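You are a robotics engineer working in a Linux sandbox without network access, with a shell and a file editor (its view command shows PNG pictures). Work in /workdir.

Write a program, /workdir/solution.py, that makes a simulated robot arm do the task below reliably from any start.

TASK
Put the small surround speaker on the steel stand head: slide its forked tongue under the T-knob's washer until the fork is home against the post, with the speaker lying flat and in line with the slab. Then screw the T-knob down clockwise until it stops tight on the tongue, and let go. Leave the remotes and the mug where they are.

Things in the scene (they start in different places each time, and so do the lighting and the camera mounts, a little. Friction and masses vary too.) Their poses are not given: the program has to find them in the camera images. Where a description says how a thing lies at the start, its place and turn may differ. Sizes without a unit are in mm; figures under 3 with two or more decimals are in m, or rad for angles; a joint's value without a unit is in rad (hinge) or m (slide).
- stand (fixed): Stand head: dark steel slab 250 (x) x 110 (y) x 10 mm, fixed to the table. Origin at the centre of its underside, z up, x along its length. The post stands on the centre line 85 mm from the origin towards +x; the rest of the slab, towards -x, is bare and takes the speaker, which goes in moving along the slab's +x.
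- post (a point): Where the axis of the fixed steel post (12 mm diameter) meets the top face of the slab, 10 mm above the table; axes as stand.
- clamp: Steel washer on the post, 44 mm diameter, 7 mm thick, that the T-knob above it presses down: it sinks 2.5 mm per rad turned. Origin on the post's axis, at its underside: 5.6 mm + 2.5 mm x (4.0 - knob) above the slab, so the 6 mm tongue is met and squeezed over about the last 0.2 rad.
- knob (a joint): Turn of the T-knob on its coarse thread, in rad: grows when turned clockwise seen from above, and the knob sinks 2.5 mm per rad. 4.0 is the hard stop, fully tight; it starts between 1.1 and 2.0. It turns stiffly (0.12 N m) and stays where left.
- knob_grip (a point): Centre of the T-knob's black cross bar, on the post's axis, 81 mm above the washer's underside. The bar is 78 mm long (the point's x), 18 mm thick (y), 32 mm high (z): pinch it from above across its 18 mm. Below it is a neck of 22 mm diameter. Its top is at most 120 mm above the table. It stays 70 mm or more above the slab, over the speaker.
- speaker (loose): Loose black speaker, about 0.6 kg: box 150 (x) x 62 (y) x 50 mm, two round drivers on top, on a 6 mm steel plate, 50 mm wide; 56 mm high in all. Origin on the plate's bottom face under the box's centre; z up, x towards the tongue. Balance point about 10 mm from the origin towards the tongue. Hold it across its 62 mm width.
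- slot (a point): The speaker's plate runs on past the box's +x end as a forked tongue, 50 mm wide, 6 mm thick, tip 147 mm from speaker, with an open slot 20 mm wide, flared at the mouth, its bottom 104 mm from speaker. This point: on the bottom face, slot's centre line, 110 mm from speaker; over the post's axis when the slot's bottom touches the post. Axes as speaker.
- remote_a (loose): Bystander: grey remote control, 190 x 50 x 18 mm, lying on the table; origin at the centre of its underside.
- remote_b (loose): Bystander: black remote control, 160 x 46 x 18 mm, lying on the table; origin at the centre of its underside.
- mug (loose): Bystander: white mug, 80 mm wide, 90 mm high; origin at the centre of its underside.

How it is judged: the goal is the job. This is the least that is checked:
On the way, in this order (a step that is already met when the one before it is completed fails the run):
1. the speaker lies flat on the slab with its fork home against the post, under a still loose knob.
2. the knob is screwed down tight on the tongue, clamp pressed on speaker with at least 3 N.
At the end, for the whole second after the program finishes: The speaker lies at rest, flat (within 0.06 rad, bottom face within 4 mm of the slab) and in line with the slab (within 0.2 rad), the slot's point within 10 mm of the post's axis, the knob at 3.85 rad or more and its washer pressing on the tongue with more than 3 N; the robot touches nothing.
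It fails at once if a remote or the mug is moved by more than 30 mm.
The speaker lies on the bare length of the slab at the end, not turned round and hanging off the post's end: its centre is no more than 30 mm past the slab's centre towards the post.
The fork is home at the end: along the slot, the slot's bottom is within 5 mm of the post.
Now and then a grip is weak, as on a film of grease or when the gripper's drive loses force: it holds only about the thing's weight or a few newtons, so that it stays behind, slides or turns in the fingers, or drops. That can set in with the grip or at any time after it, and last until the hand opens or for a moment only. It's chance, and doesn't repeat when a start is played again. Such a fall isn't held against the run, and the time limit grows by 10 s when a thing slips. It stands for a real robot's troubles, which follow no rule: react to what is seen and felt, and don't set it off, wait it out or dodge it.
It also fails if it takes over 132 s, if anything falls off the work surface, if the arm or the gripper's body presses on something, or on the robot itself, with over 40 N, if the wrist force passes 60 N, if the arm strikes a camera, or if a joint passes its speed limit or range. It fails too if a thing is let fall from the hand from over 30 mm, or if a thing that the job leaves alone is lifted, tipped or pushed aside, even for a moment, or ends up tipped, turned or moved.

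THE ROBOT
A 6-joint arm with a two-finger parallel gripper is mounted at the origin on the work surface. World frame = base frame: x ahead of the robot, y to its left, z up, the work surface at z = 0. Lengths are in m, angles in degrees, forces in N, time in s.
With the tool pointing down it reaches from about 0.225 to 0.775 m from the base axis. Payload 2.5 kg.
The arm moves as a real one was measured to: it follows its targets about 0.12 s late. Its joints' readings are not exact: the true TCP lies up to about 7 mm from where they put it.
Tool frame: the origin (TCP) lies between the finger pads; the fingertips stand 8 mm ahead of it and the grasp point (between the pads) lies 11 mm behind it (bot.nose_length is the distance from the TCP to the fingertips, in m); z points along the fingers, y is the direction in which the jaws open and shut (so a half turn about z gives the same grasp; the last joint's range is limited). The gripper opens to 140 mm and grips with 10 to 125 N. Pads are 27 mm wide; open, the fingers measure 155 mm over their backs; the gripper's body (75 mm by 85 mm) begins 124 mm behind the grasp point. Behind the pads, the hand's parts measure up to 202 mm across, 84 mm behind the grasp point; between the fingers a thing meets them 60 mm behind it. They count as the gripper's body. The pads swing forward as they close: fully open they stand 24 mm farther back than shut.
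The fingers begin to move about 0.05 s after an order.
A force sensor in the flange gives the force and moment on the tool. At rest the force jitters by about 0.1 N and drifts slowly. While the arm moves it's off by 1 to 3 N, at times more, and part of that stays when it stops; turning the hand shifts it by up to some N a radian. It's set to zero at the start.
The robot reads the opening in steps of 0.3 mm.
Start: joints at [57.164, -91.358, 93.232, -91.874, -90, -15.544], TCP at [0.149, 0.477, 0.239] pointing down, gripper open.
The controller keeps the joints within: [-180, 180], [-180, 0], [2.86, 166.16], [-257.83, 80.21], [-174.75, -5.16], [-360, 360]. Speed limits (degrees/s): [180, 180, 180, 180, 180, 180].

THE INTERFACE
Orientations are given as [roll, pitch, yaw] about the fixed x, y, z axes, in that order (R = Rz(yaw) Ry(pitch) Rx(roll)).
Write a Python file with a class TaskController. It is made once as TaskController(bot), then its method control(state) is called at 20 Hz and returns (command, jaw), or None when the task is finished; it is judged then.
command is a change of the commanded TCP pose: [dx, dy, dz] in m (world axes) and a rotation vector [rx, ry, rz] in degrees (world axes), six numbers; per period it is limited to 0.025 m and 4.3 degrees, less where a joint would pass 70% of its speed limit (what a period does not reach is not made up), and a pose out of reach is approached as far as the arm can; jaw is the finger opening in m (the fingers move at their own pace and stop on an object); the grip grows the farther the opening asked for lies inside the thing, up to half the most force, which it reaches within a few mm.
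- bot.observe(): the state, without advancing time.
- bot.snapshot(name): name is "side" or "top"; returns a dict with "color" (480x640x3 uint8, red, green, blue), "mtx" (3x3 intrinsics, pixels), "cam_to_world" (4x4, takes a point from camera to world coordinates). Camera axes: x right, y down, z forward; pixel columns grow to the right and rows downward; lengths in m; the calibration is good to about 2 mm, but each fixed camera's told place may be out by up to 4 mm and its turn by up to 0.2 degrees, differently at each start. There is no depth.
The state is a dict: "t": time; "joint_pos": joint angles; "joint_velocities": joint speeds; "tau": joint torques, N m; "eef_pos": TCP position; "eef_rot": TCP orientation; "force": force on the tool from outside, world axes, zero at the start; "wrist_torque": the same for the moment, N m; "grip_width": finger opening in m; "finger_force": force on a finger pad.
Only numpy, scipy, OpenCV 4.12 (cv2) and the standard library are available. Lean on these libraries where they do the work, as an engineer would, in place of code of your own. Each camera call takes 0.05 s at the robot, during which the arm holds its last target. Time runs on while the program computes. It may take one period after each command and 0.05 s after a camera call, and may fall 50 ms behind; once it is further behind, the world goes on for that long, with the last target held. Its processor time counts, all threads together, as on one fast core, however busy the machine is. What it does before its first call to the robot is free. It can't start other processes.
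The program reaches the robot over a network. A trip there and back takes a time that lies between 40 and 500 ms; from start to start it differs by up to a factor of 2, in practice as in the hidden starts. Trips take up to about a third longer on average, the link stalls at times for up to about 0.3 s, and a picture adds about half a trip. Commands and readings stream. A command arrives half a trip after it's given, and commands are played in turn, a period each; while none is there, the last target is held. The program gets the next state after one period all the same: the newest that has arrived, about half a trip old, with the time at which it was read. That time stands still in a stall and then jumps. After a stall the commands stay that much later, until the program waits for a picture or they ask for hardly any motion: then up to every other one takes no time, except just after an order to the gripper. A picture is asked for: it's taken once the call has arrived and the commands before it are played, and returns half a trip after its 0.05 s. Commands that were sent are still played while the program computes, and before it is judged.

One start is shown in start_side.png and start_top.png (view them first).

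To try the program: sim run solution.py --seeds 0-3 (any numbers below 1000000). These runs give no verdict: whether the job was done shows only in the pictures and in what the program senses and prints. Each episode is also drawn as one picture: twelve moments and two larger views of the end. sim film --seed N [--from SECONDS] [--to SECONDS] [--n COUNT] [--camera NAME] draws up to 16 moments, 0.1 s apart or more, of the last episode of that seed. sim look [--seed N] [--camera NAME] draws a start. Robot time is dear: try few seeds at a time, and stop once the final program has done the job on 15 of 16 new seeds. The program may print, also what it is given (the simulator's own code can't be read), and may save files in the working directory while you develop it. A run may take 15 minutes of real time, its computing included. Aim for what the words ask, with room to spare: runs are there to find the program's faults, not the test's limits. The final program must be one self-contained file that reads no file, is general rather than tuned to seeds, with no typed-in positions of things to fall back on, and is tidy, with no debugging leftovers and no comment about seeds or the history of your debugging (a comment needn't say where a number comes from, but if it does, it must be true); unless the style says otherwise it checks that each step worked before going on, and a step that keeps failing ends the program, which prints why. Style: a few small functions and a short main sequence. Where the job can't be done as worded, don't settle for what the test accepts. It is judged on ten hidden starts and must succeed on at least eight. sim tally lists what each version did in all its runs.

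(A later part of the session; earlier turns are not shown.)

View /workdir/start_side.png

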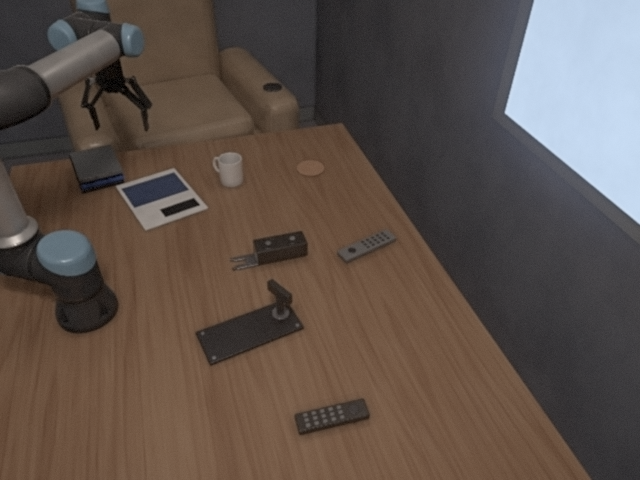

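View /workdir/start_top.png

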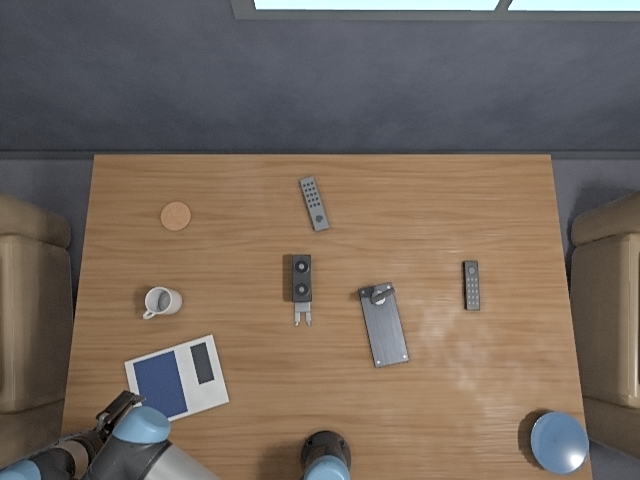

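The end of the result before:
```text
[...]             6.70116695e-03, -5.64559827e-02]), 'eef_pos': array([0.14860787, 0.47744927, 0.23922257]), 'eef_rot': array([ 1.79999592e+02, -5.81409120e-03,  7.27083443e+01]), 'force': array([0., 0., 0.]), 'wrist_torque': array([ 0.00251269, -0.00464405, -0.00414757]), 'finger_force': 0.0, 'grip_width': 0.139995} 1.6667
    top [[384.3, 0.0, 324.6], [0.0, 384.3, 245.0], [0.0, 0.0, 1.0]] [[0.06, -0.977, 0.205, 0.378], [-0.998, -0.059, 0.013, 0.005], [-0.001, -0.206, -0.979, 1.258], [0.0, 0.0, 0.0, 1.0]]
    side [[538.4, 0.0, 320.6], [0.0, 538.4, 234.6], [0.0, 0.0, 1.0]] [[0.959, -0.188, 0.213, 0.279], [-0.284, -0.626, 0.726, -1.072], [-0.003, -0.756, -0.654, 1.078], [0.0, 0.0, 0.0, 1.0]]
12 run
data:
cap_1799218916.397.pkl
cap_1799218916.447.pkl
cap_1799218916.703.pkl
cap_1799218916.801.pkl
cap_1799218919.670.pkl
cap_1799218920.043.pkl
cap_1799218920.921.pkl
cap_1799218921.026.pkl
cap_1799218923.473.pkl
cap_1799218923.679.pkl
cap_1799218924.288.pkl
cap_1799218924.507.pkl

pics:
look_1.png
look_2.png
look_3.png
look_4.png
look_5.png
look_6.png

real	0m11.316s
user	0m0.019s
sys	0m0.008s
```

```bash
cd /workdir; cat > dev.py <<'E'
import pickle,glob,cv2,numpy as np
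caps=[pickle.load(open(f,'rb')) for f in sorted(glob.glob('/workdir/data/cap_*.pkl'))]
def grid(ims,c):
    while len(ims)%c: ims.append(np.zeros_like(ims[0]))
    return np.vstack([np.hstack(ims[i:i+c]) for i in range(0,len(ims),c)])
def save(n,im): cv2.imwrite('/workdir/pics/'+n,im[...,::-1] if im.ndim==3 else im)
E
python3 -c "
from dev import *
save('t.png',grid([c['top'][0]['color'][130:450,80:580] for c in caps],3))
save('s.png',grid([c['side'][0]['color'][120:480,60:560] for c in caps],3))
for c in caps: print(np.std(c['top'][0]['color'].astype(float)-c['top'][1]['color'])/1.41, np.std(c['side'][0]['color'].astype(float)-c['side'][1]['color'])/1.41)
"
```

View /workdir/pics/t.png

View /workdir/pics/s.png

```text
1.6238449264322246 1.3673658322397575
1.56186234735346 1.3975606175413602
1.4694957131184008 1.3452183160861884
1.4002671096572965 1.3239318957324142
1.6548716999517705 1.3518895196580274
1.4798137972871872 1.312411810958035
1.6007900213437676 1.4198157831704827
1.5778508452479545 2.2127354610264347
1.5086999266690475 1.2804992605989032
1.5691988549492664 1.1867969315110618
1.6013604170345186 1.285977637890883
1.3481898866928728 1.1888992298049135
```

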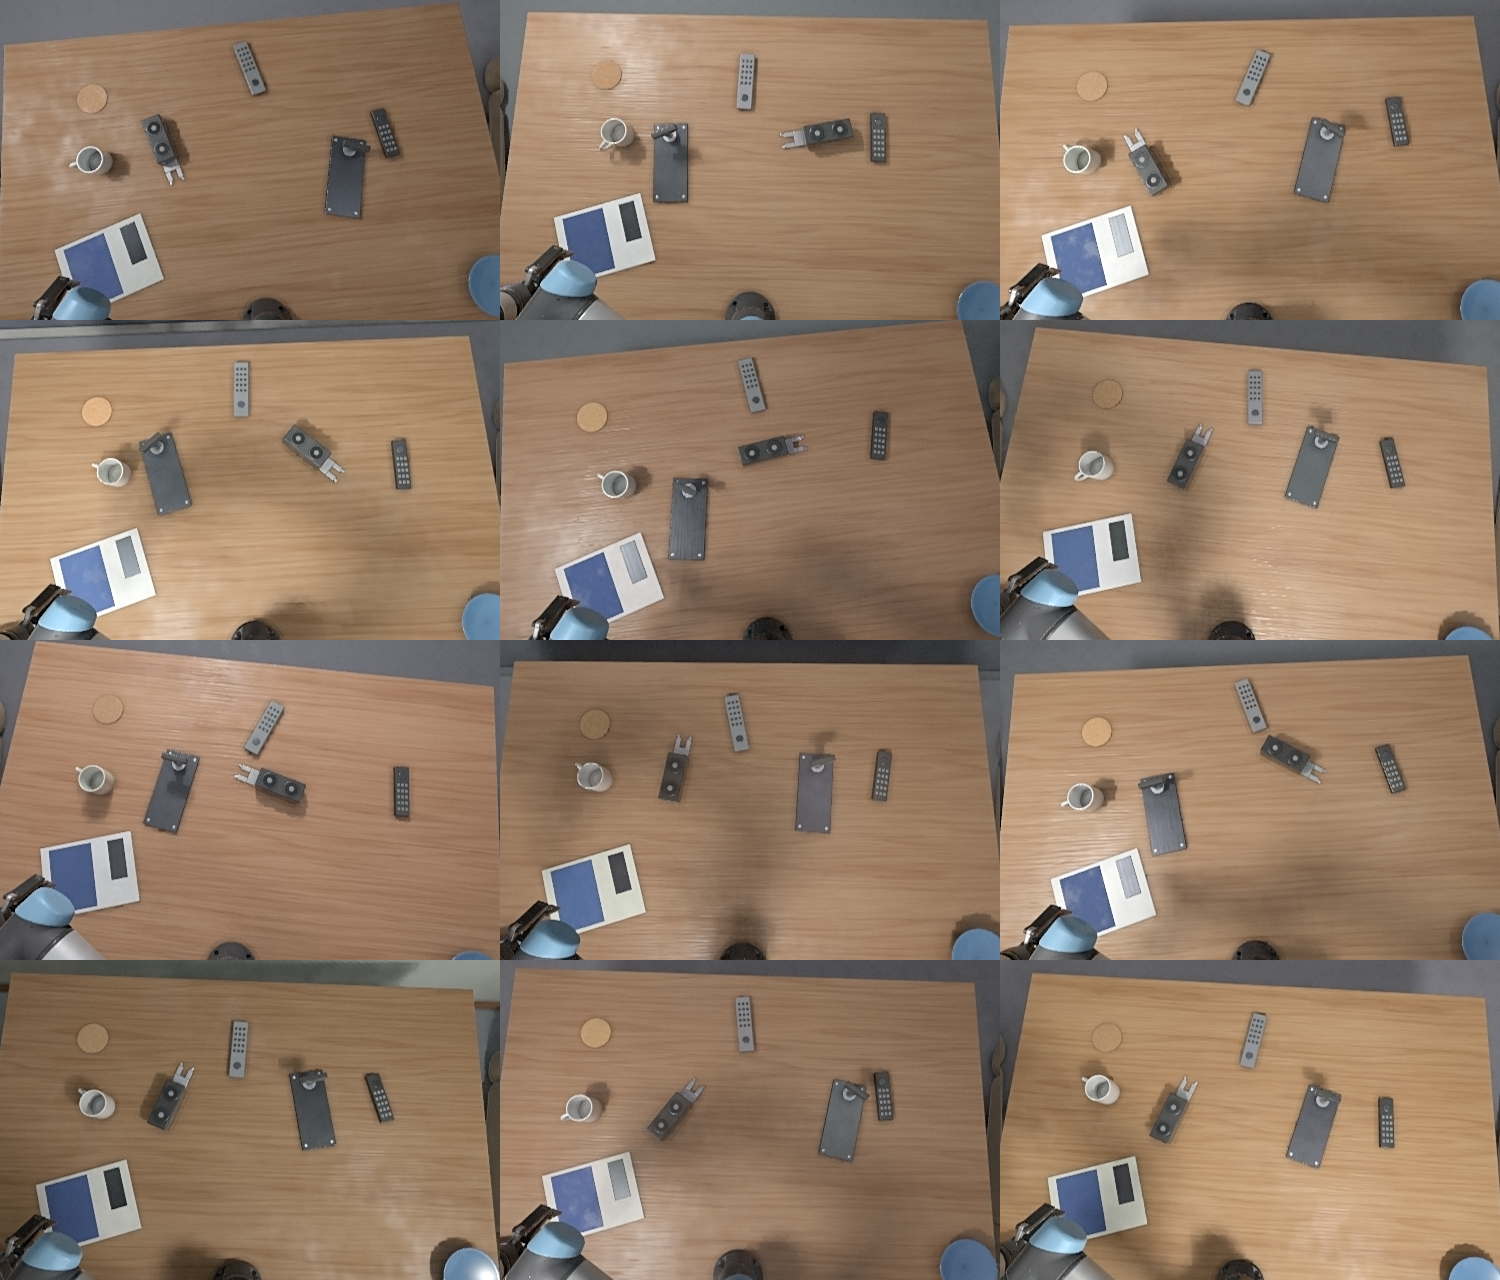

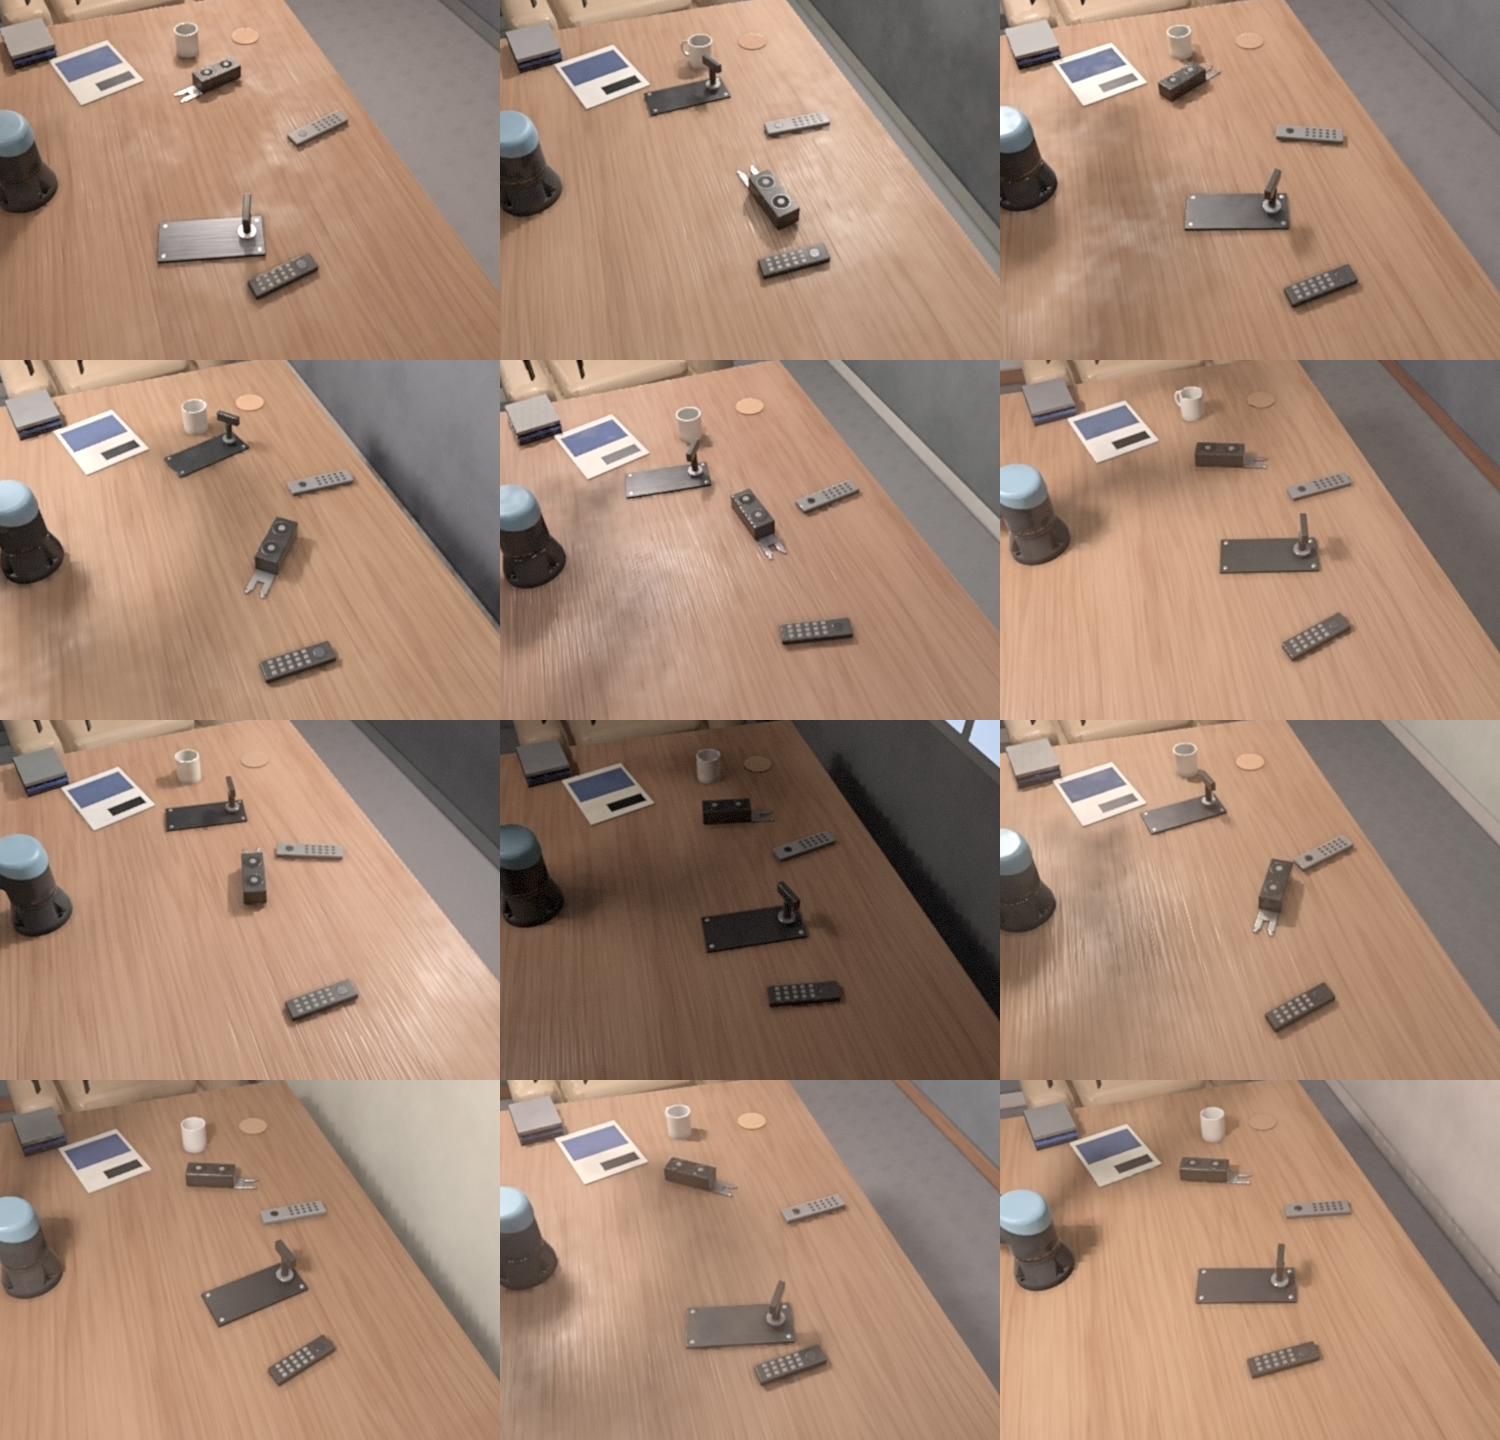

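```bash
cd /workdir; python3 -c "
from dev import *
def z(c,n,x,y,r=55,f=4): return cv2.resize(caps[c][n][0]['color'][y-r:y+r,x-r:x+r],None,fx=f,fy=f,interpolation=cv2.INTER_CUBIC)
save('z.png',grid([z(0,'top',243,278),z(0,'top',428,305),z(0,'side',268,200),z(0,'side',272,345),z(3,'top',393,262),z(3,'top',245,280),z(3,'side',335,315),z(3,'side',270,205),z(8,'top',375,248),z(8,'top',243,300),z(7,'side',298,212),z(7,'side',315,320)],4))
"
```

View /workdir/pics/z.png

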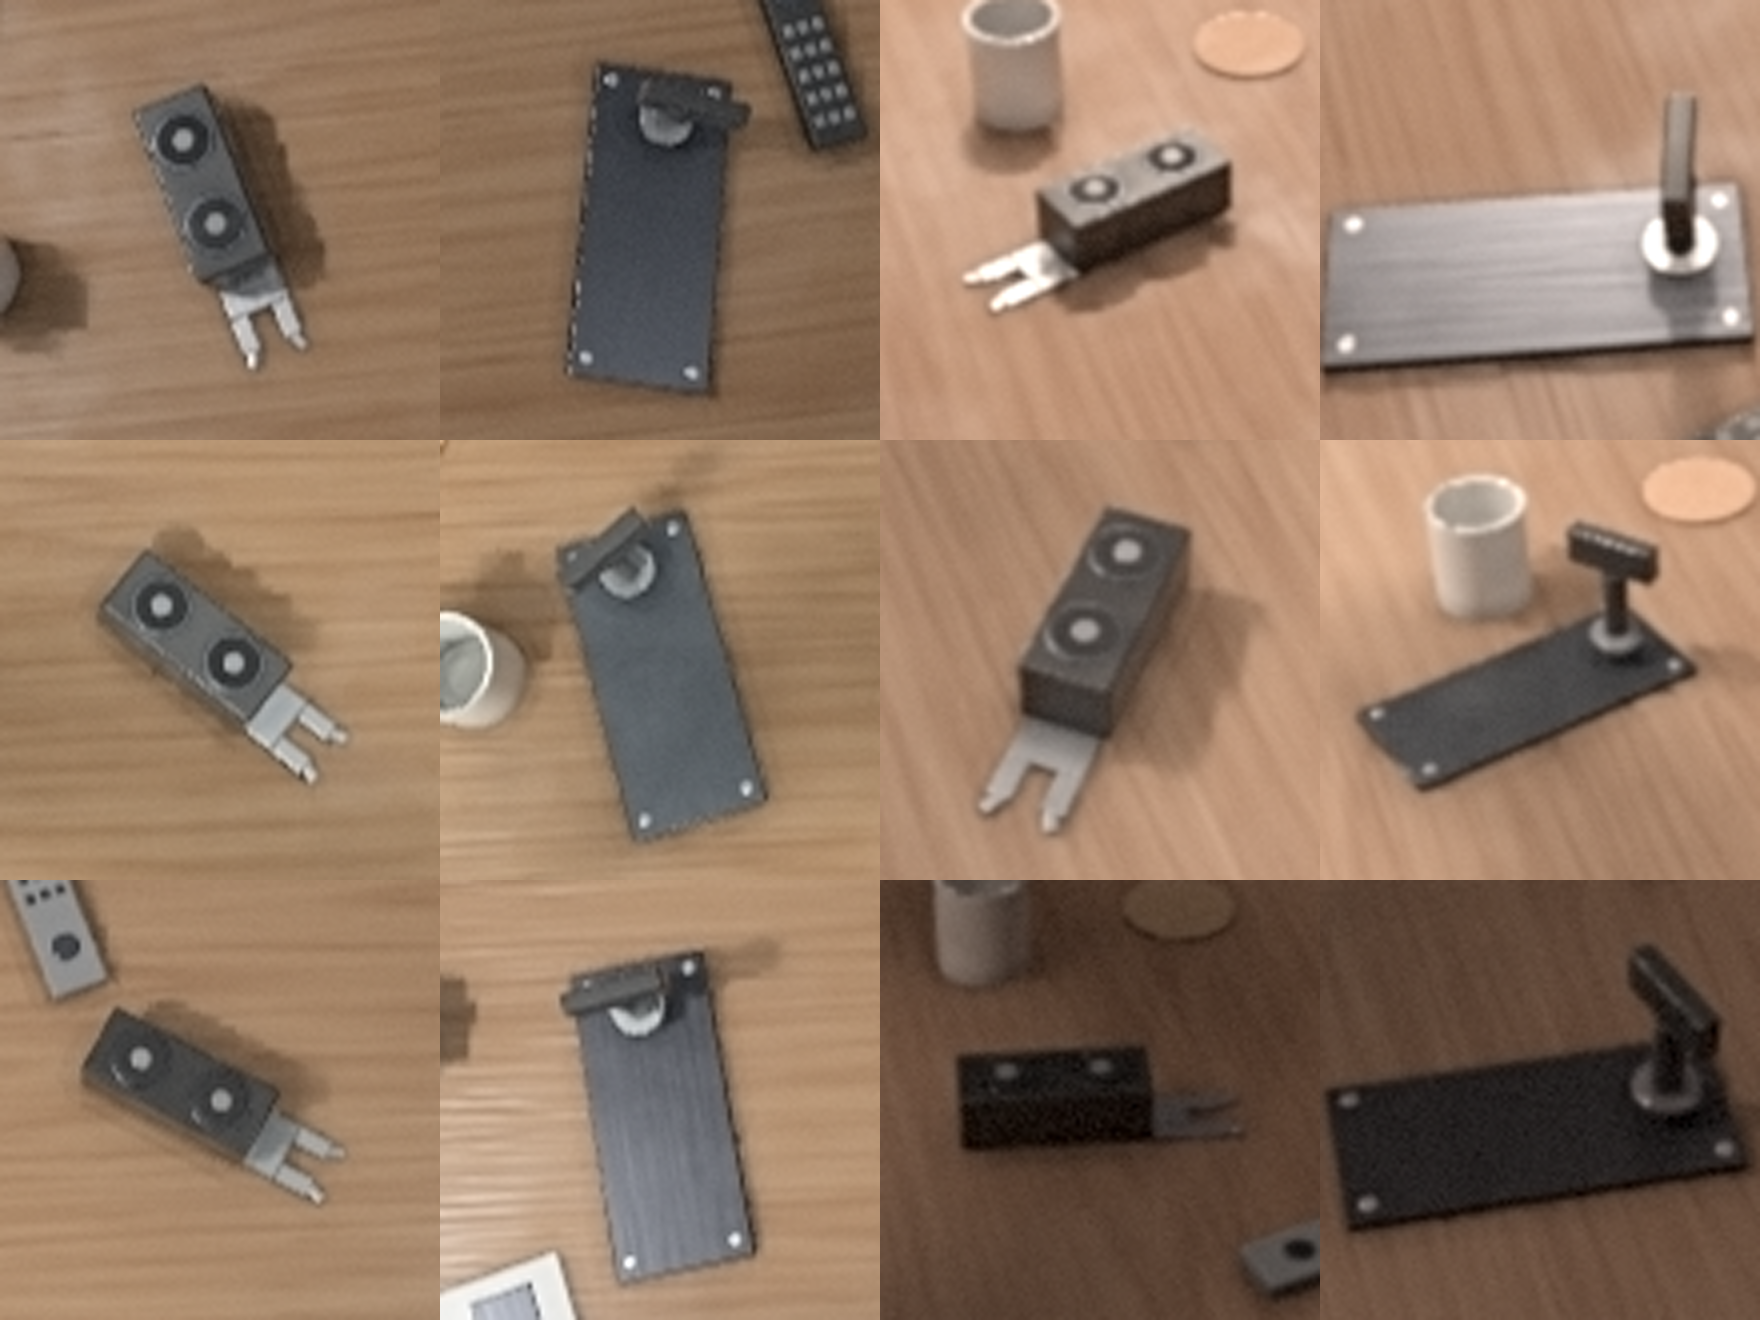

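```bash
cd /workdir; cat > t1.py <<'E'
from dev import *
def proj(s,P):
    T=np.linalg.inv(s['cam_to_world']); q=(P@T[:3,:3].T+T[:3,3])@s['mtx'].T
    return q[...,:2]/q[...,2:]
def rect(s,im,z,res=.003):
    X,Y=np.meshgrid(np.arange(.85,.15,-res),np.arange(.62,-.62,-res),indexing='ij')
    uv=proj(s,np.dstack([X,Y,0*X+z])).astype('f4')
    return cv2.remap(im,uv,None,cv2.INTER_LINEAR)
ims=[]
for c in caps:
    s=c['top'][0]
    f=cv2.GaussianBlur(s['color'].astype('f4'),(0,0),.8)
    w=(f[...,0]-f[...,2])/(f[...,0]+f[...,2]+10)
    r=rect(s,w,0); m=np.median(r); print(m)
    ims.append((np.clip(r/m,0,1.27)*200).astype('u1'))
save('w.png',grid(ims,4))
E
python3 t1.py
```

View /workdir/pics/w.png

```text
0.2249429
0.2061771
0.22541144
0.22143434
0.20394692
0.20483136
0.21382284
0.2169354
0.2148813
0.23066518
0.20927739
0.23797224
```

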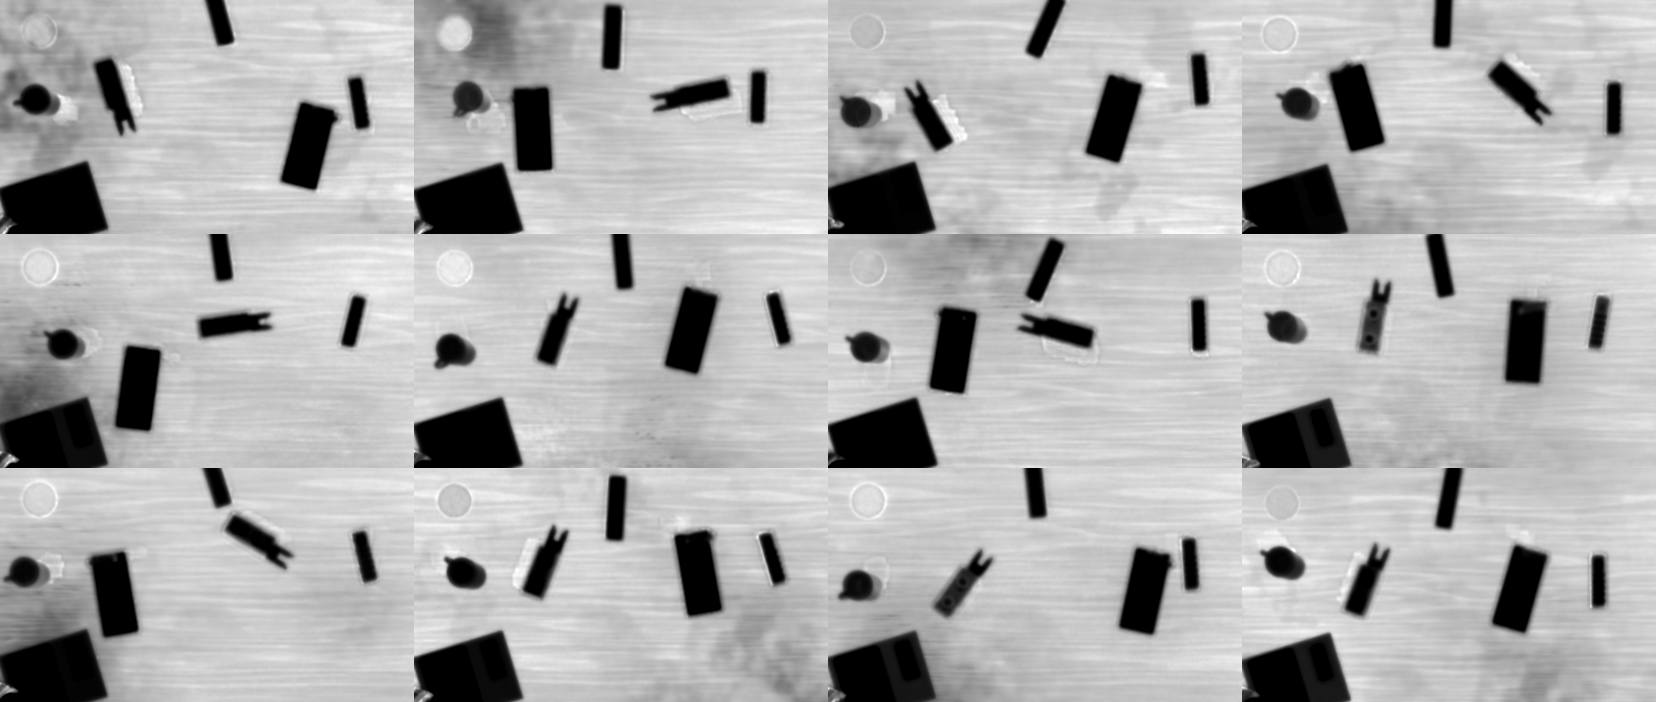

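```bash
cd /workdir; cat > vis.py <<'E'
import cv2
import numpy as np
from scipy import ndimage, optimize

SLAB_TOP = 0.010
POST_X = 0.085
SPEAKER_HEIGHT = 0.056
CAP_X = 0.037
SCREW = (0.113, 0.043)
MAP_RES = 0.004
MAP_X = np.arange(0.12, 0.92, MAP_RES)
MAP_Y = np.arange(-0.64, 0.64, MAP_RES)


def rot(yaw):
    c, s = np.cos(yaw), np.sin(yaw)
    return np.array([[c, -s], [s, c]])


def wrap(angle, period=2 * np.pi):
    return (angle + period / 2) % period - period / 2


def place(pose, points):
    """Points (x, y[, z]) of a thing at pose (x, y, yaw), in the world."""
    out = np.array(points, float)
    out[..., :2] = out[..., :2] @ rot(pose[2]).T + pose[:2]
    return out


def compose(a, b):
    return np.append(place(a, b[:2]), a[2] + b[2])


def relative(a, b):
    """Pose b as seen from pose a."""
    return np.append(rot(-a[2]) @ (b[:2] - a[:2]), wrap(b[2] - a[2]))


def polyline(corners, step=0.004):
    """Short segments (n, 2, 3) along a line through 3D corners."""
    out = []
    for a, b in zip(np.array(corners[:-1], float), np.array(corners[1:], float)):
        p = np.linspace(a, b, max(1, round(np.linalg.norm(b - a) / step)) + 1)
        out.append(np.stack([p[:-1], p[1:]], 1))
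    return np.concatenate(out)


def circle(x, radius, z):
    return polyline([(x + radius * np.cos(a), radius * np.sin(a), z) for a in np.linspace(0, 2 * np.pi, 21)])


def box_edges(eye, half_x, half_y, bottom, top):
    """The edges of an upright box that can be seen from eye, given in the box's frame."""
    c = [(half_x, -half_y), (half_x, half_y), (-half_x, half_y), (-half_x, -half_y)]
    facing = [eye[0] > half_x, eye[1] > half_y, eye[0] < -half_x, eye[1] < -half_y]
    out = []
    for i in range(4):
        a, b = c[i], c[(i + 1) % 4]
        out.append(polyline([(*a, top), (*b, top)]))
        if facing[i]:
            out.append(polyline([(*a, bottom), (*b, bottom)]))
        if facing[i] or facing[i - 1]:
            out.append(polyline([(*a, bottom), (*a, top)]))
    return np.concatenate(out)


class View:
    """One picture with its calibration, and the measures that the models are matched against."""

    def __init__(self, shot):
        pose = np.array(shot["cam_to_world"], float)
        self.eye = pose[:3, 3]
        self.matrix = np.array(shot["mtx"], float) @ np.linalg.inv(pose)[:3]
        rgb = cv2.GaussianBlur(shot["color"].astype(np.float32), (0, 0), 0.7)
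        self.shade = np.log(rgb.mean(2) + 15)
        warmth = (rgb[..., 0] - rgb[..., 2]) / (rgb[..., 0] + rgb[..., 2] + 10)
        wood = np.median(self.plan(warmth, 0))
        self.grey = np.clip((0.75 - warmth / wood) / 0.45, 0, 1)
        self.spots = cv2.GaussianBlur(self.shade, (0, 0), 1.0) - cv2.GaussianBlur(self.shade, (0, 0), 3.0)
        both = np.dstack([self.shade, 0.3 * self.grey])
        self.slope = np.dstack([cv2.Sobel(both, -1, 1, 0), cv2.Sobel(both, -1, 0, 1)]) / 8

    def pixels(self, points):
        q = points @ self.matrix[:, :3].T + self.matrix[:, 3]
        return q[..., :2] / q[..., 2:]

    def sample(self, image, points):
        uv = self.pixels(points).astype(np.float32)
        out = cv2.remap(image, uv if uv.ndim == 3 else uv[None], None, cv2.INTER_CUBIC, borderMode=cv2.BORDER_REPLICATE)
        return out if uv.ndim == 3 else out[0]

    def plan(self, image, z):
        """The image laid out on the work area's grid, at height z."""
        x, y = np.meshgrid(MAP_X, MAP_Y, indexing="ij")
        return self.sample(image, np.dstack([x, y, np.full_like(x, z)]))

    def eye_from(self, pose):
        return rot(-pose[2]) @ (self.eye[:2] - pose[:2])

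    def edge_score(self, pose, segments):
        """How strongly the picture changes across the model's edges."""
        world = place(pose, segments)
        d = np.diff(self.pixels(world), axis=1)[:, 0]
        length = np.linalg.norm(d, axis=1) + 1e-9
        g = self.sample(self.slope, world.mean(1))
        across = np.linalg.norm(g[:, :2] * d[:, 1:] - g[:, 2:] * d[:, :1], axis=1) / length
        return np.average(np.sqrt(across + 0.01) - 0.1, weights=length)

    def spot_score(self, pose, points):
        return np.mean(np.tanh(self.sample(self.spots, place(pose, points)) / 0.4))


def refine(score, pose):
    """The best pose near the given one, and its score."""
    simplex = pose + np.vstack([np.zeros(3), np.diag([0.003, 0.003, 0.03])])
    fit = optimize.minimize(lambda p: -score(p), pose, method="Nelder-Mead",
                            options=dict(initial_simplex=simplex, xatol=2e-4, fatol=1e-3, maxfev=120))
    return fit.x, -fit.fun


def fit_stand(view, guess):
    screws = np.array([(i * SCREW[0], j * SCREW[1], SLAB_TOP) for i in (-1, 1) for j in (-1, 1)])
    edges = box_edges(view.eye_from(guess), 0.125, 0.055, 0, SLAB_TOP)
    score = lambda p: view.edge_score(p, edges) + view.spot_score(p, screws)
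    starts = [guess + (dx, dy, 0) for dx in np.linspace(-0.012, 0.012, 9) for dy in np.linspace(-0.012, 0.012, 9)]
    return refine(score, max(starts, key=score))


def find_stand(view):
    """The slab is the grey rectangle of its size with wood all round it."""
    grey = view.plan(view.grey, SLAB_TOP)
    cells = np.stack(np.meshgrid(*2 * [np.arange(-40, 41) * MAP_RES], indexing="ij"), -1)
    best = (-np.inf, None)
    for yaw in np.radians(np.arange(-90, 90, 4)):
        beyond = (np.abs(cells @ rot(yaw)) - (0.125, 0.055)).max(-1)
        inside, rim = beyond < 0, (beyond > 0) & (beyond < 0.016)
        match = cv2.filter2D(grey, -1, inside / inside.sum() - rim / rim.sum())
        i, j = np.unravel_index(match.argmax(), match.shape)
        if match[i, j] > best[0]:
            best = (match[i, j], np.array([MAP_X[i], MAP_Y[j], yaw]))
    return fit_stand(view, best[1]), best[0]


def speaker_score(view, guess, z):
    top = z + SPEAKER_HEIGHT
    prong = [(0.075, 0.025), (0.140, 0.025)], [(0.135, 0.010), (0.104, 0.010), (0.104, 0)]
    fork = np.concatenate([polyline([(x, side * y, z + 0.005) for x, y in line]) for line in prong for side in (-1, 1)])
    box = box_edges(view.eye_from(guess), 0.075, 0.031, z + 0.006, top)
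    caps = np.array([(-CAP_X, 0, top), (CAP_X, 0, top)])
    return lambda p: view.edge_score(p, box) + view.edge_score(p, fork) + view.spot_score(p, caps)


def find_speaker(view, z=0):
    spots = view.plan(view.spots, SPEAKER_HEIGHT + z)
    grey = cv2.erode(view.plan(view.grey, SPEAKER_HEIGHT + z), np.ones((7, 7), np.uint8))
    i, j = np.nonzero((spots == ndimage.maximum_filter(spots, 5)) & (spots > 0.05) & (grey > 0.3))
    caps = np.column_stack([MAP_X[i], MAP_Y[j]])
    span = caps[:, None] - caps[None]
    pairs = np.argwhere(np.abs(np.linalg.norm(span, axis=2) - 2 * CAP_X) < 0.008)
    guesses = [np.append((caps[a] + caps[b]) / 2, np.arctan2(span[a, b, 1], span[a, b, 0])) for a, b in pairs]
    guesses.sort(key=lambda g: -speaker_score(view, g, z)(g))
    return sorted([refine(speaker_score(view, g, z), g) for g in guesses[:6]], key=lambda f: -f[1]), len(guesses)
E
cat > t2.py <<'E'
from dev import *
from vis import *
import time
A=[];B=[];C=[]
for c in caps:
    t=time.process_time()
    v=View(c['top'][0]); vs=View(c['side'][0]); t1=time.process_time()
    (st,q),m=find_stand(v); t2=time.process_time()
    f,n=find_speaker(v); t3=time.process_time()
    s2,q2=fit_stand(vs,st)
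    print(st.round(3),round(q,2),round(m,2),'side',((s2-st)*1000).round(1),round(q2,2),f[0][0].round(3),[round(x[1],2) for x in f],n,np.round([t1-t,t2-t1,t3-t2],2))
    def pat(v,im,p,z,xr,yr):
        Y,X=np.meshgrid(np.arange(-yr,yr,.0004),np.arange(*xr,.0004),indexing='ij')
        return v.sample(im,place(p,np.dstack([X,Y,0*X+z]))).astype('f4')
    im=c['top'][0]['color']
    A.append(pat(v,im,st,.01,(-.16,.16),.08));B.append(pat(v,im,f[0][0],.056,(-.16,.16),.08));C.append(pat(v,im,f[0][0],.005,(-.16,.16),.08))
out=[np.clip(np.mean(a,0)*1.4,0,255).astype('u1') for a in (A,B,C)]
save('m.png',np.vstack(out))
E
python3 t2.py
```

View /workdir/pics/m.png

```text
[ 0.415 -0.301 -0.244] 0.84 0.9 side [-0.2  2.6  3. ] 0.94 [ 0.59   0.28  -2.833] [np.float64(1.44), np.float64(1.08), np.float64(0.83), np.float64(0.69), np.float64(0.68), np.float64(0.66)] 92 [0.04 0.13 0.12]
[0.464 0.263 0.05 ] 0.86 0.9 side [ 0.9 -4.2  5.3] 0.77 [ 0.568 -0.236  1.768] [np.float64(1.42), np.float64(1.16), np.float64(0.75), np.float64(0.74), np.float64(0.73), np.float64(0.73)] 84 [0.03 0.12 0.12]
[ 0.496 -0.235 -0.294] 0.82 0.92 side [-6.  -1.7  5.4] 0.92 [0.472 0.297 0.53 ] [np.float64(1.25), np.float64(0.96), np.float64(0.71), np.float64(0.63), np.float64(0.63), np.float64(0.54)] 16 [0.03 0.13 0.09]
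[0.528 0.276 0.271] 0.67 0.89 side [  4.5 -12.   -6.7] 0.4 [ 0.59  -0.183 -2.305] [np.float64(1.4), np.float64(1.1), np.float64(0.72), np.float64(0.69), np.float64(0.69), np.float64(0.63)] 80 [0.03 0.13 0.11]
[ 0.39   0.206 -0.139] 0.74 0.88 side [-2.3  2.5 13.8] 0.78 [ 0.571 -0.05  -1.431] [np.float64(1.43), np.float64(1.15), np.float64(0.86), np.float64(0.82), np.float64(0.77), np.float64(0.75)] 72 [0.03 0.13 0.11]
[ 0.562 -0.209 -0.256] 0.62 0.91 side [ 0.5  0.1 10.9] 0.79 [ 0.528  0.196 -0.325] [np.float64(1.37), np.float64(1.09), np.float64(0.78), np.float64(0.76), np.float64(0.75), np.float64(0.75)] 88 [0.03 0.13 0.12]
[ 0.503  0.244 -0.162] 0.85 0.9 side [-1.5  5.   0.9] 0.59 [ 0.549 -0.095  1.299] [np.float64(1.41), np.float64(1.11), np.float64(0.81), np.float64(0.69), np.float64(0.68), np.float64(0.67)] 70 [0.03 0.13 0.11]
[ 0.528 -0.227 -0.075] 0.66 0.9 side [3.6 4.3 3.7] 0.95 [ 0.567  0.222 -0.168] [np.float64(1.38), np.float64(1.06), np.float64(0.74), np.float64(0.73), np.float64(0.71), np.float64(0.68)] 96 [0.03 0.13 0.12]
[0.474 0.277 0.16 ] 0.7 0.89 side [-10.9   2.9   7.2] 0.6 [ 0.642 -0.123 -2.111] [np.float64(1.39), np.float64(1.15), np.float64(0.85), np.float64(0.77), np.float64(0.75), np.float64(0.67)] 56 [0.03 0.13 0.11]
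[ 0.536 -0.229  0.173] 0.96 0.9 side [-2.2 -4.2  2.4] 0.68 [ 0.534  0.234 -0.378] [np.float64(1.47), np.float64(1.13), np.float64(0.81), np.float64(0.75), np.float64(0.75), np.float64(0.73)] 56 [0.03 0.13 0.1 ]
[ 0.482 -0.326 -0.212] 0.73 0.9 side [-1.7  6.  -1.5] 0.72 [ 0.476  0.229 -0.63 ] [np.float64(1.25), np.float64(0.99), np.float64(0.67), np.float64(0.66), np.float64(0.61), np.float64(0.61)] 46 [0.03 0.13 0.09]
[ 0.488 -0.211 -0.281] 0.69 0.9 side [4.2 2.9 1.4] 0.78 [ 0.48   0.252 -0.368] [np.float64(1.35), np.float64(1.04), np.float64(1.03), np.float64(0.88), np.float64(0.85), np.float64(0.79)] 94 [0.03 0.13 0.11]
```

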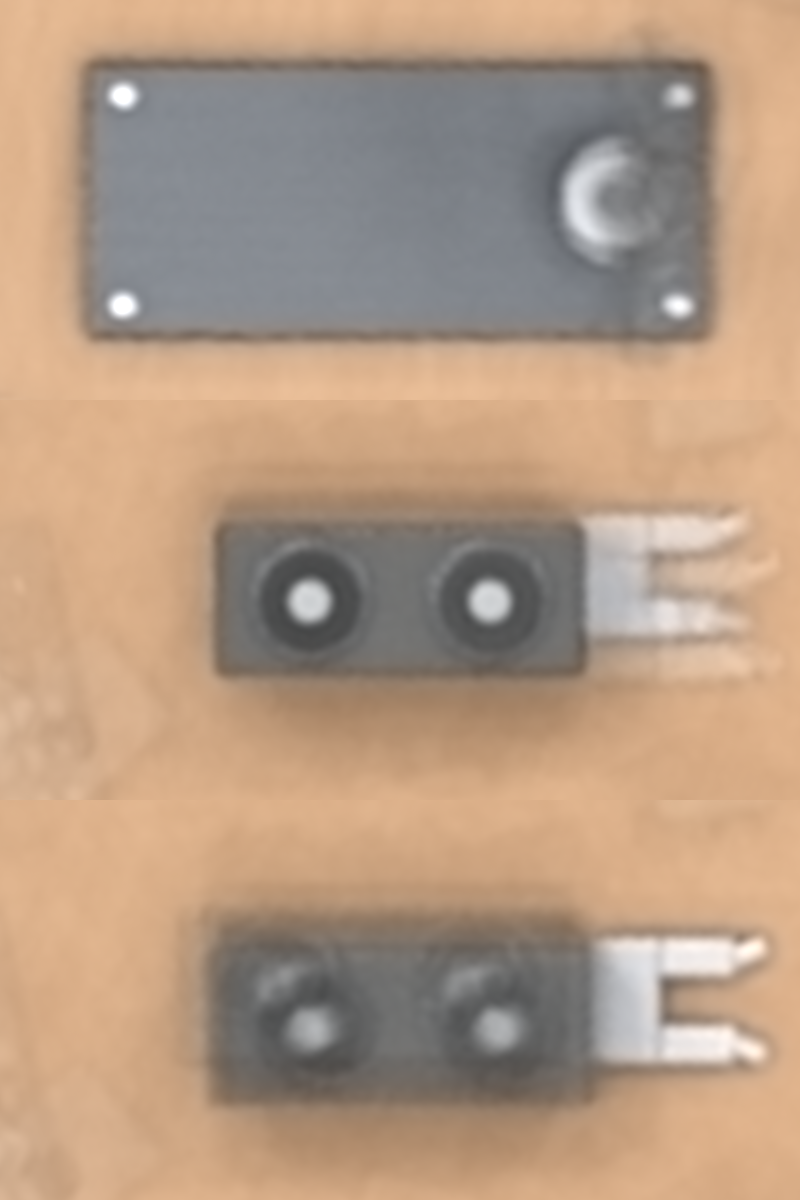

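```bash
cd /workdir; python3 - <<'E'
s=open('vis.py').read()
s=s.replace("CAP_X = 0.037","CAP_X = 0.036").replace("(0.113, 0.043)","(0.111, 0.042)")
s=s.replace("np.linspace(-0.012, 0.012, 9) for dy in np.linspace(-0.012, 0.012, 9)","np.linspace(-0.018, 0.018, 13) for dy in np.linspace(-0.018, 0.018, 13)")
s+='''

def bar_height(knob):
    return SLAB_TOP + 0.0056 + 0.0025 * (4.0 - knob) + 0.081


def bar_score(view, stand, turn, z):
    pose = compose(stand, np.array([POST_X, 0, -turn]))
    return view.edge_score(pose, box_edges(view.eye_from(pose), 0.039, 0.009, z - 0.016, z + 0.016))
'''
open('vis.py','w').write(s)
E
cat > t3.py <<'E'
from dev import *
from vis import *
ims=[]
for c in caps:
  for k in (0,1):
    v=View(c['top'][k]); vs=View(c['side'][k])
    (st,q),m=find_stand(v); s2,q2=fit_stand(vs,st)
    K=np.arange(0.9,4.1,.03)
    S=np.array([[bar_score(a,b,t,bar_height(1.55)) for t in K] for a,b in((v,st),(vs,s2))])
    S2=np.array([[bar_score(a,b+(0,0,np.pi),t,bar_height(1.55)) for t in K] for a,b in((v,st),(vs,s2))])
    kk=K[S.sum(0).argmax()]
    print(st.round(4),((s2-st)*1000).round(1),round(q,2),round(q2,2),K[S.argmax(1)].round(2),round(kk,2),S.max(1).round(2),np.median(S,1).round(2),S2.max(1).round(2))
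  for a,b,n in((v,st,'top'),(vs,s2,'side')):
        pose=compose(b,np.array([POST_X,0,-kk])); z=bar_height(kk)
        e=a.pixels(place(pose,box_edges(a.eye_from(pose),.039,.009,z-.016,z+.016)))
        x,y=(e.mean((0,1))-(25,20)).astype(int)
        im=cv2.resize(c[n][0]['color'][y:y+50,x:x+50],None,fx=6,fy=6,interpolation=cv2.INTER_CUBIC)
        for p in e.mean(1): cv2.circle(im,tuple(((p-(x,y)+.5)*6).astype(int).tolist()),1,(0,255,0),-1)
        ims.append(im)
save('k.png',grid(ims,6))
E
python3 t3.py
```

View /workdir/pics/k.png

```text
[ 0.415  -0.3011 -0.2449] [-1.   2.6  4.2] 0.89 0.97 [1.77 1.68] 1.71 [0.19 0.31] [0.15 0.11] [0.08 0.07]
[ 0.415  -0.3011 -0.2449] [-0.9  2.7  3.9] 0.89 0.97 [1.8  1.68] 1.71 [0.19 0.31] [0.15 0.11] [0.08 0.07]
[0.4647 0.263  0.0506] [-0.1 -4.6 -2.3] 0.93 0.88 [1.2  1.38] 1.2 [0.27 0.27] [0.18 0.13] [0.08 0.06]
[0.4647 0.263  0.0498] [-0.1 -4.6  0.8] 0.93 0.87 [1.2  1.38] 1.2 [0.27 0.27] [0.18 0.13] [0.07 0.06]
[ 0.4961 -0.235  -0.2924] [-6.2 -1.5  1.3] 0.87 0.98 [1.89 1.92] 1.92 [0.21 0.24] [0.14 0.09] [0.05 0.05]
[ 0.496  -0.235  -0.2922] [-6.2 -1.4  0.3] 0.87 0.98 [1.89 1.92] 1.92 [0.21 0.24] [0.14 0.09] [0.05 0.05]
[0.5281 0.2758 0.2699] [  2.6 -12.3  -1.7] 0.73 0.48 [1.17 1.32] 1.23 [0.22 0.29] [0.14 0.18] [0.05 0.06]
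[0.5281 0.2759 0.2694] [  2.4 -12.3   1. ] 0.73 0.48 [1.17 1.32] 1.23 [0.22 0.29] [0.14 0.18] [0.06 0.06]
[ 0.3897  0.2055 -0.1379] [-1.7  2.3 12.4] 0.8 0.84 [2.04 1.95] 1.95 [0.2  0.27] [0.12 0.11] [0.08 0.13]
[ 0.3897  0.2054 -0.1382] [-1.8  2.5 13. ] 0.81 0.84 [2.04 1.95] 1.95 [0.2  0.27] [0.12 0.11] [0.08 0.13]
[ 0.5615 -0.2091 -0.2543] [ 0.1 -0.1  6.6] 0.72 0.9 [1.62 1.62] 1.62 [0.2  0.23] [0.14 0.08] [0.04 0.07]
[ 0.5614 -0.2089 -0.2514] [ 0.2 -0.3  2.7] 0.72 0.9 [1.62 1.62] 1.62 [0.2  0.24] [0.14 0.08] [0.04 0.07]
[ 0.5031  0.244  -0.1628] [-2.   5.   7.4] 0.92 0.67 [2.19 1.62] 1.59 [0.19 0.26] [0.14 0.07] [0.07 0.07]
[ 0.5031  0.244  -0.1633] [-1.7  5.   5.2] 0.92 0.67 [2.19 1.62] 1.59 [0.19 0.25] [0.14 0.07] [0.07 0.07]
[ 0.5282 -0.227  -0.073 ] [ 3.1  3.6 -1.2] 0.72 1.02 [1.17 1.29] 1.26 [0.17 0.29] [0.11 0.12] [0.06 0.08]
[ 0.5281 -0.2271 -0.0735] [ 3.3  3.6 -0.8] 0.72 1.01 [1.23 1.29] 1.26 [0.17 0.28] [0.11 0.12] [0.06 0.08]
[0.4734 0.2763 0.1627] [-10.8   3.1  -2.4] 0.76 0.63 [1.47 1.56] 1.53 [0.2  0.21] [0.14 0.08] [0.07 0.05]
[0.4732 0.2766 0.1617] [-10.7   2.6   0.2] 0.76 0.64 [1.47 1.56] 1.5 [0.2  0.21] [0.14 0.09] [0.07 0.05]
[ 0.5363 -0.2289  0.1719] [-2.3 -4.7 -1. ] 1.0 0.73 [1.47 1.62] 1.56 [0.2  0.17] [0.15 0.08] [0.08 0.08]
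[ 0.5362 -0.2289  0.1724] [-2.3 -4.6  0.5] 1.0 0.73 [1.47 1.62] 1.56 [0.2  0.17] [0.15 0.08] [0.08 0.08]
[ 0.482  -0.326  -0.2142] [-1.5  5.7  2. ] 0.77 0.78 [1.95 1.95] 1.95 [0.21 0.17] [0.14 0.08] [0.07 0.06]
[ 0.482  -0.326  -0.2143] [-1.5  5.6  2.2] 0.77 0.78 [1.98 1.95] 1.95 [0.21 0.17] [0.14 0.08] [0.07 0.06]
[ 0.4876 -0.2104 -0.2797] [ 4.8  2.2 -0.6] 0.76 0.84 [1.5  1.65] 1.65 [0.17 0.25] [0.13 0.08] [0.05 0.07]
[ 0.4877 -0.2105 -0.2803] [4.7 2.4 0.6] 0.76 0.84 [1.47 1.65] 1.65 [0.17 0.25] [0.13 0.08] [0.05 0.07]
```

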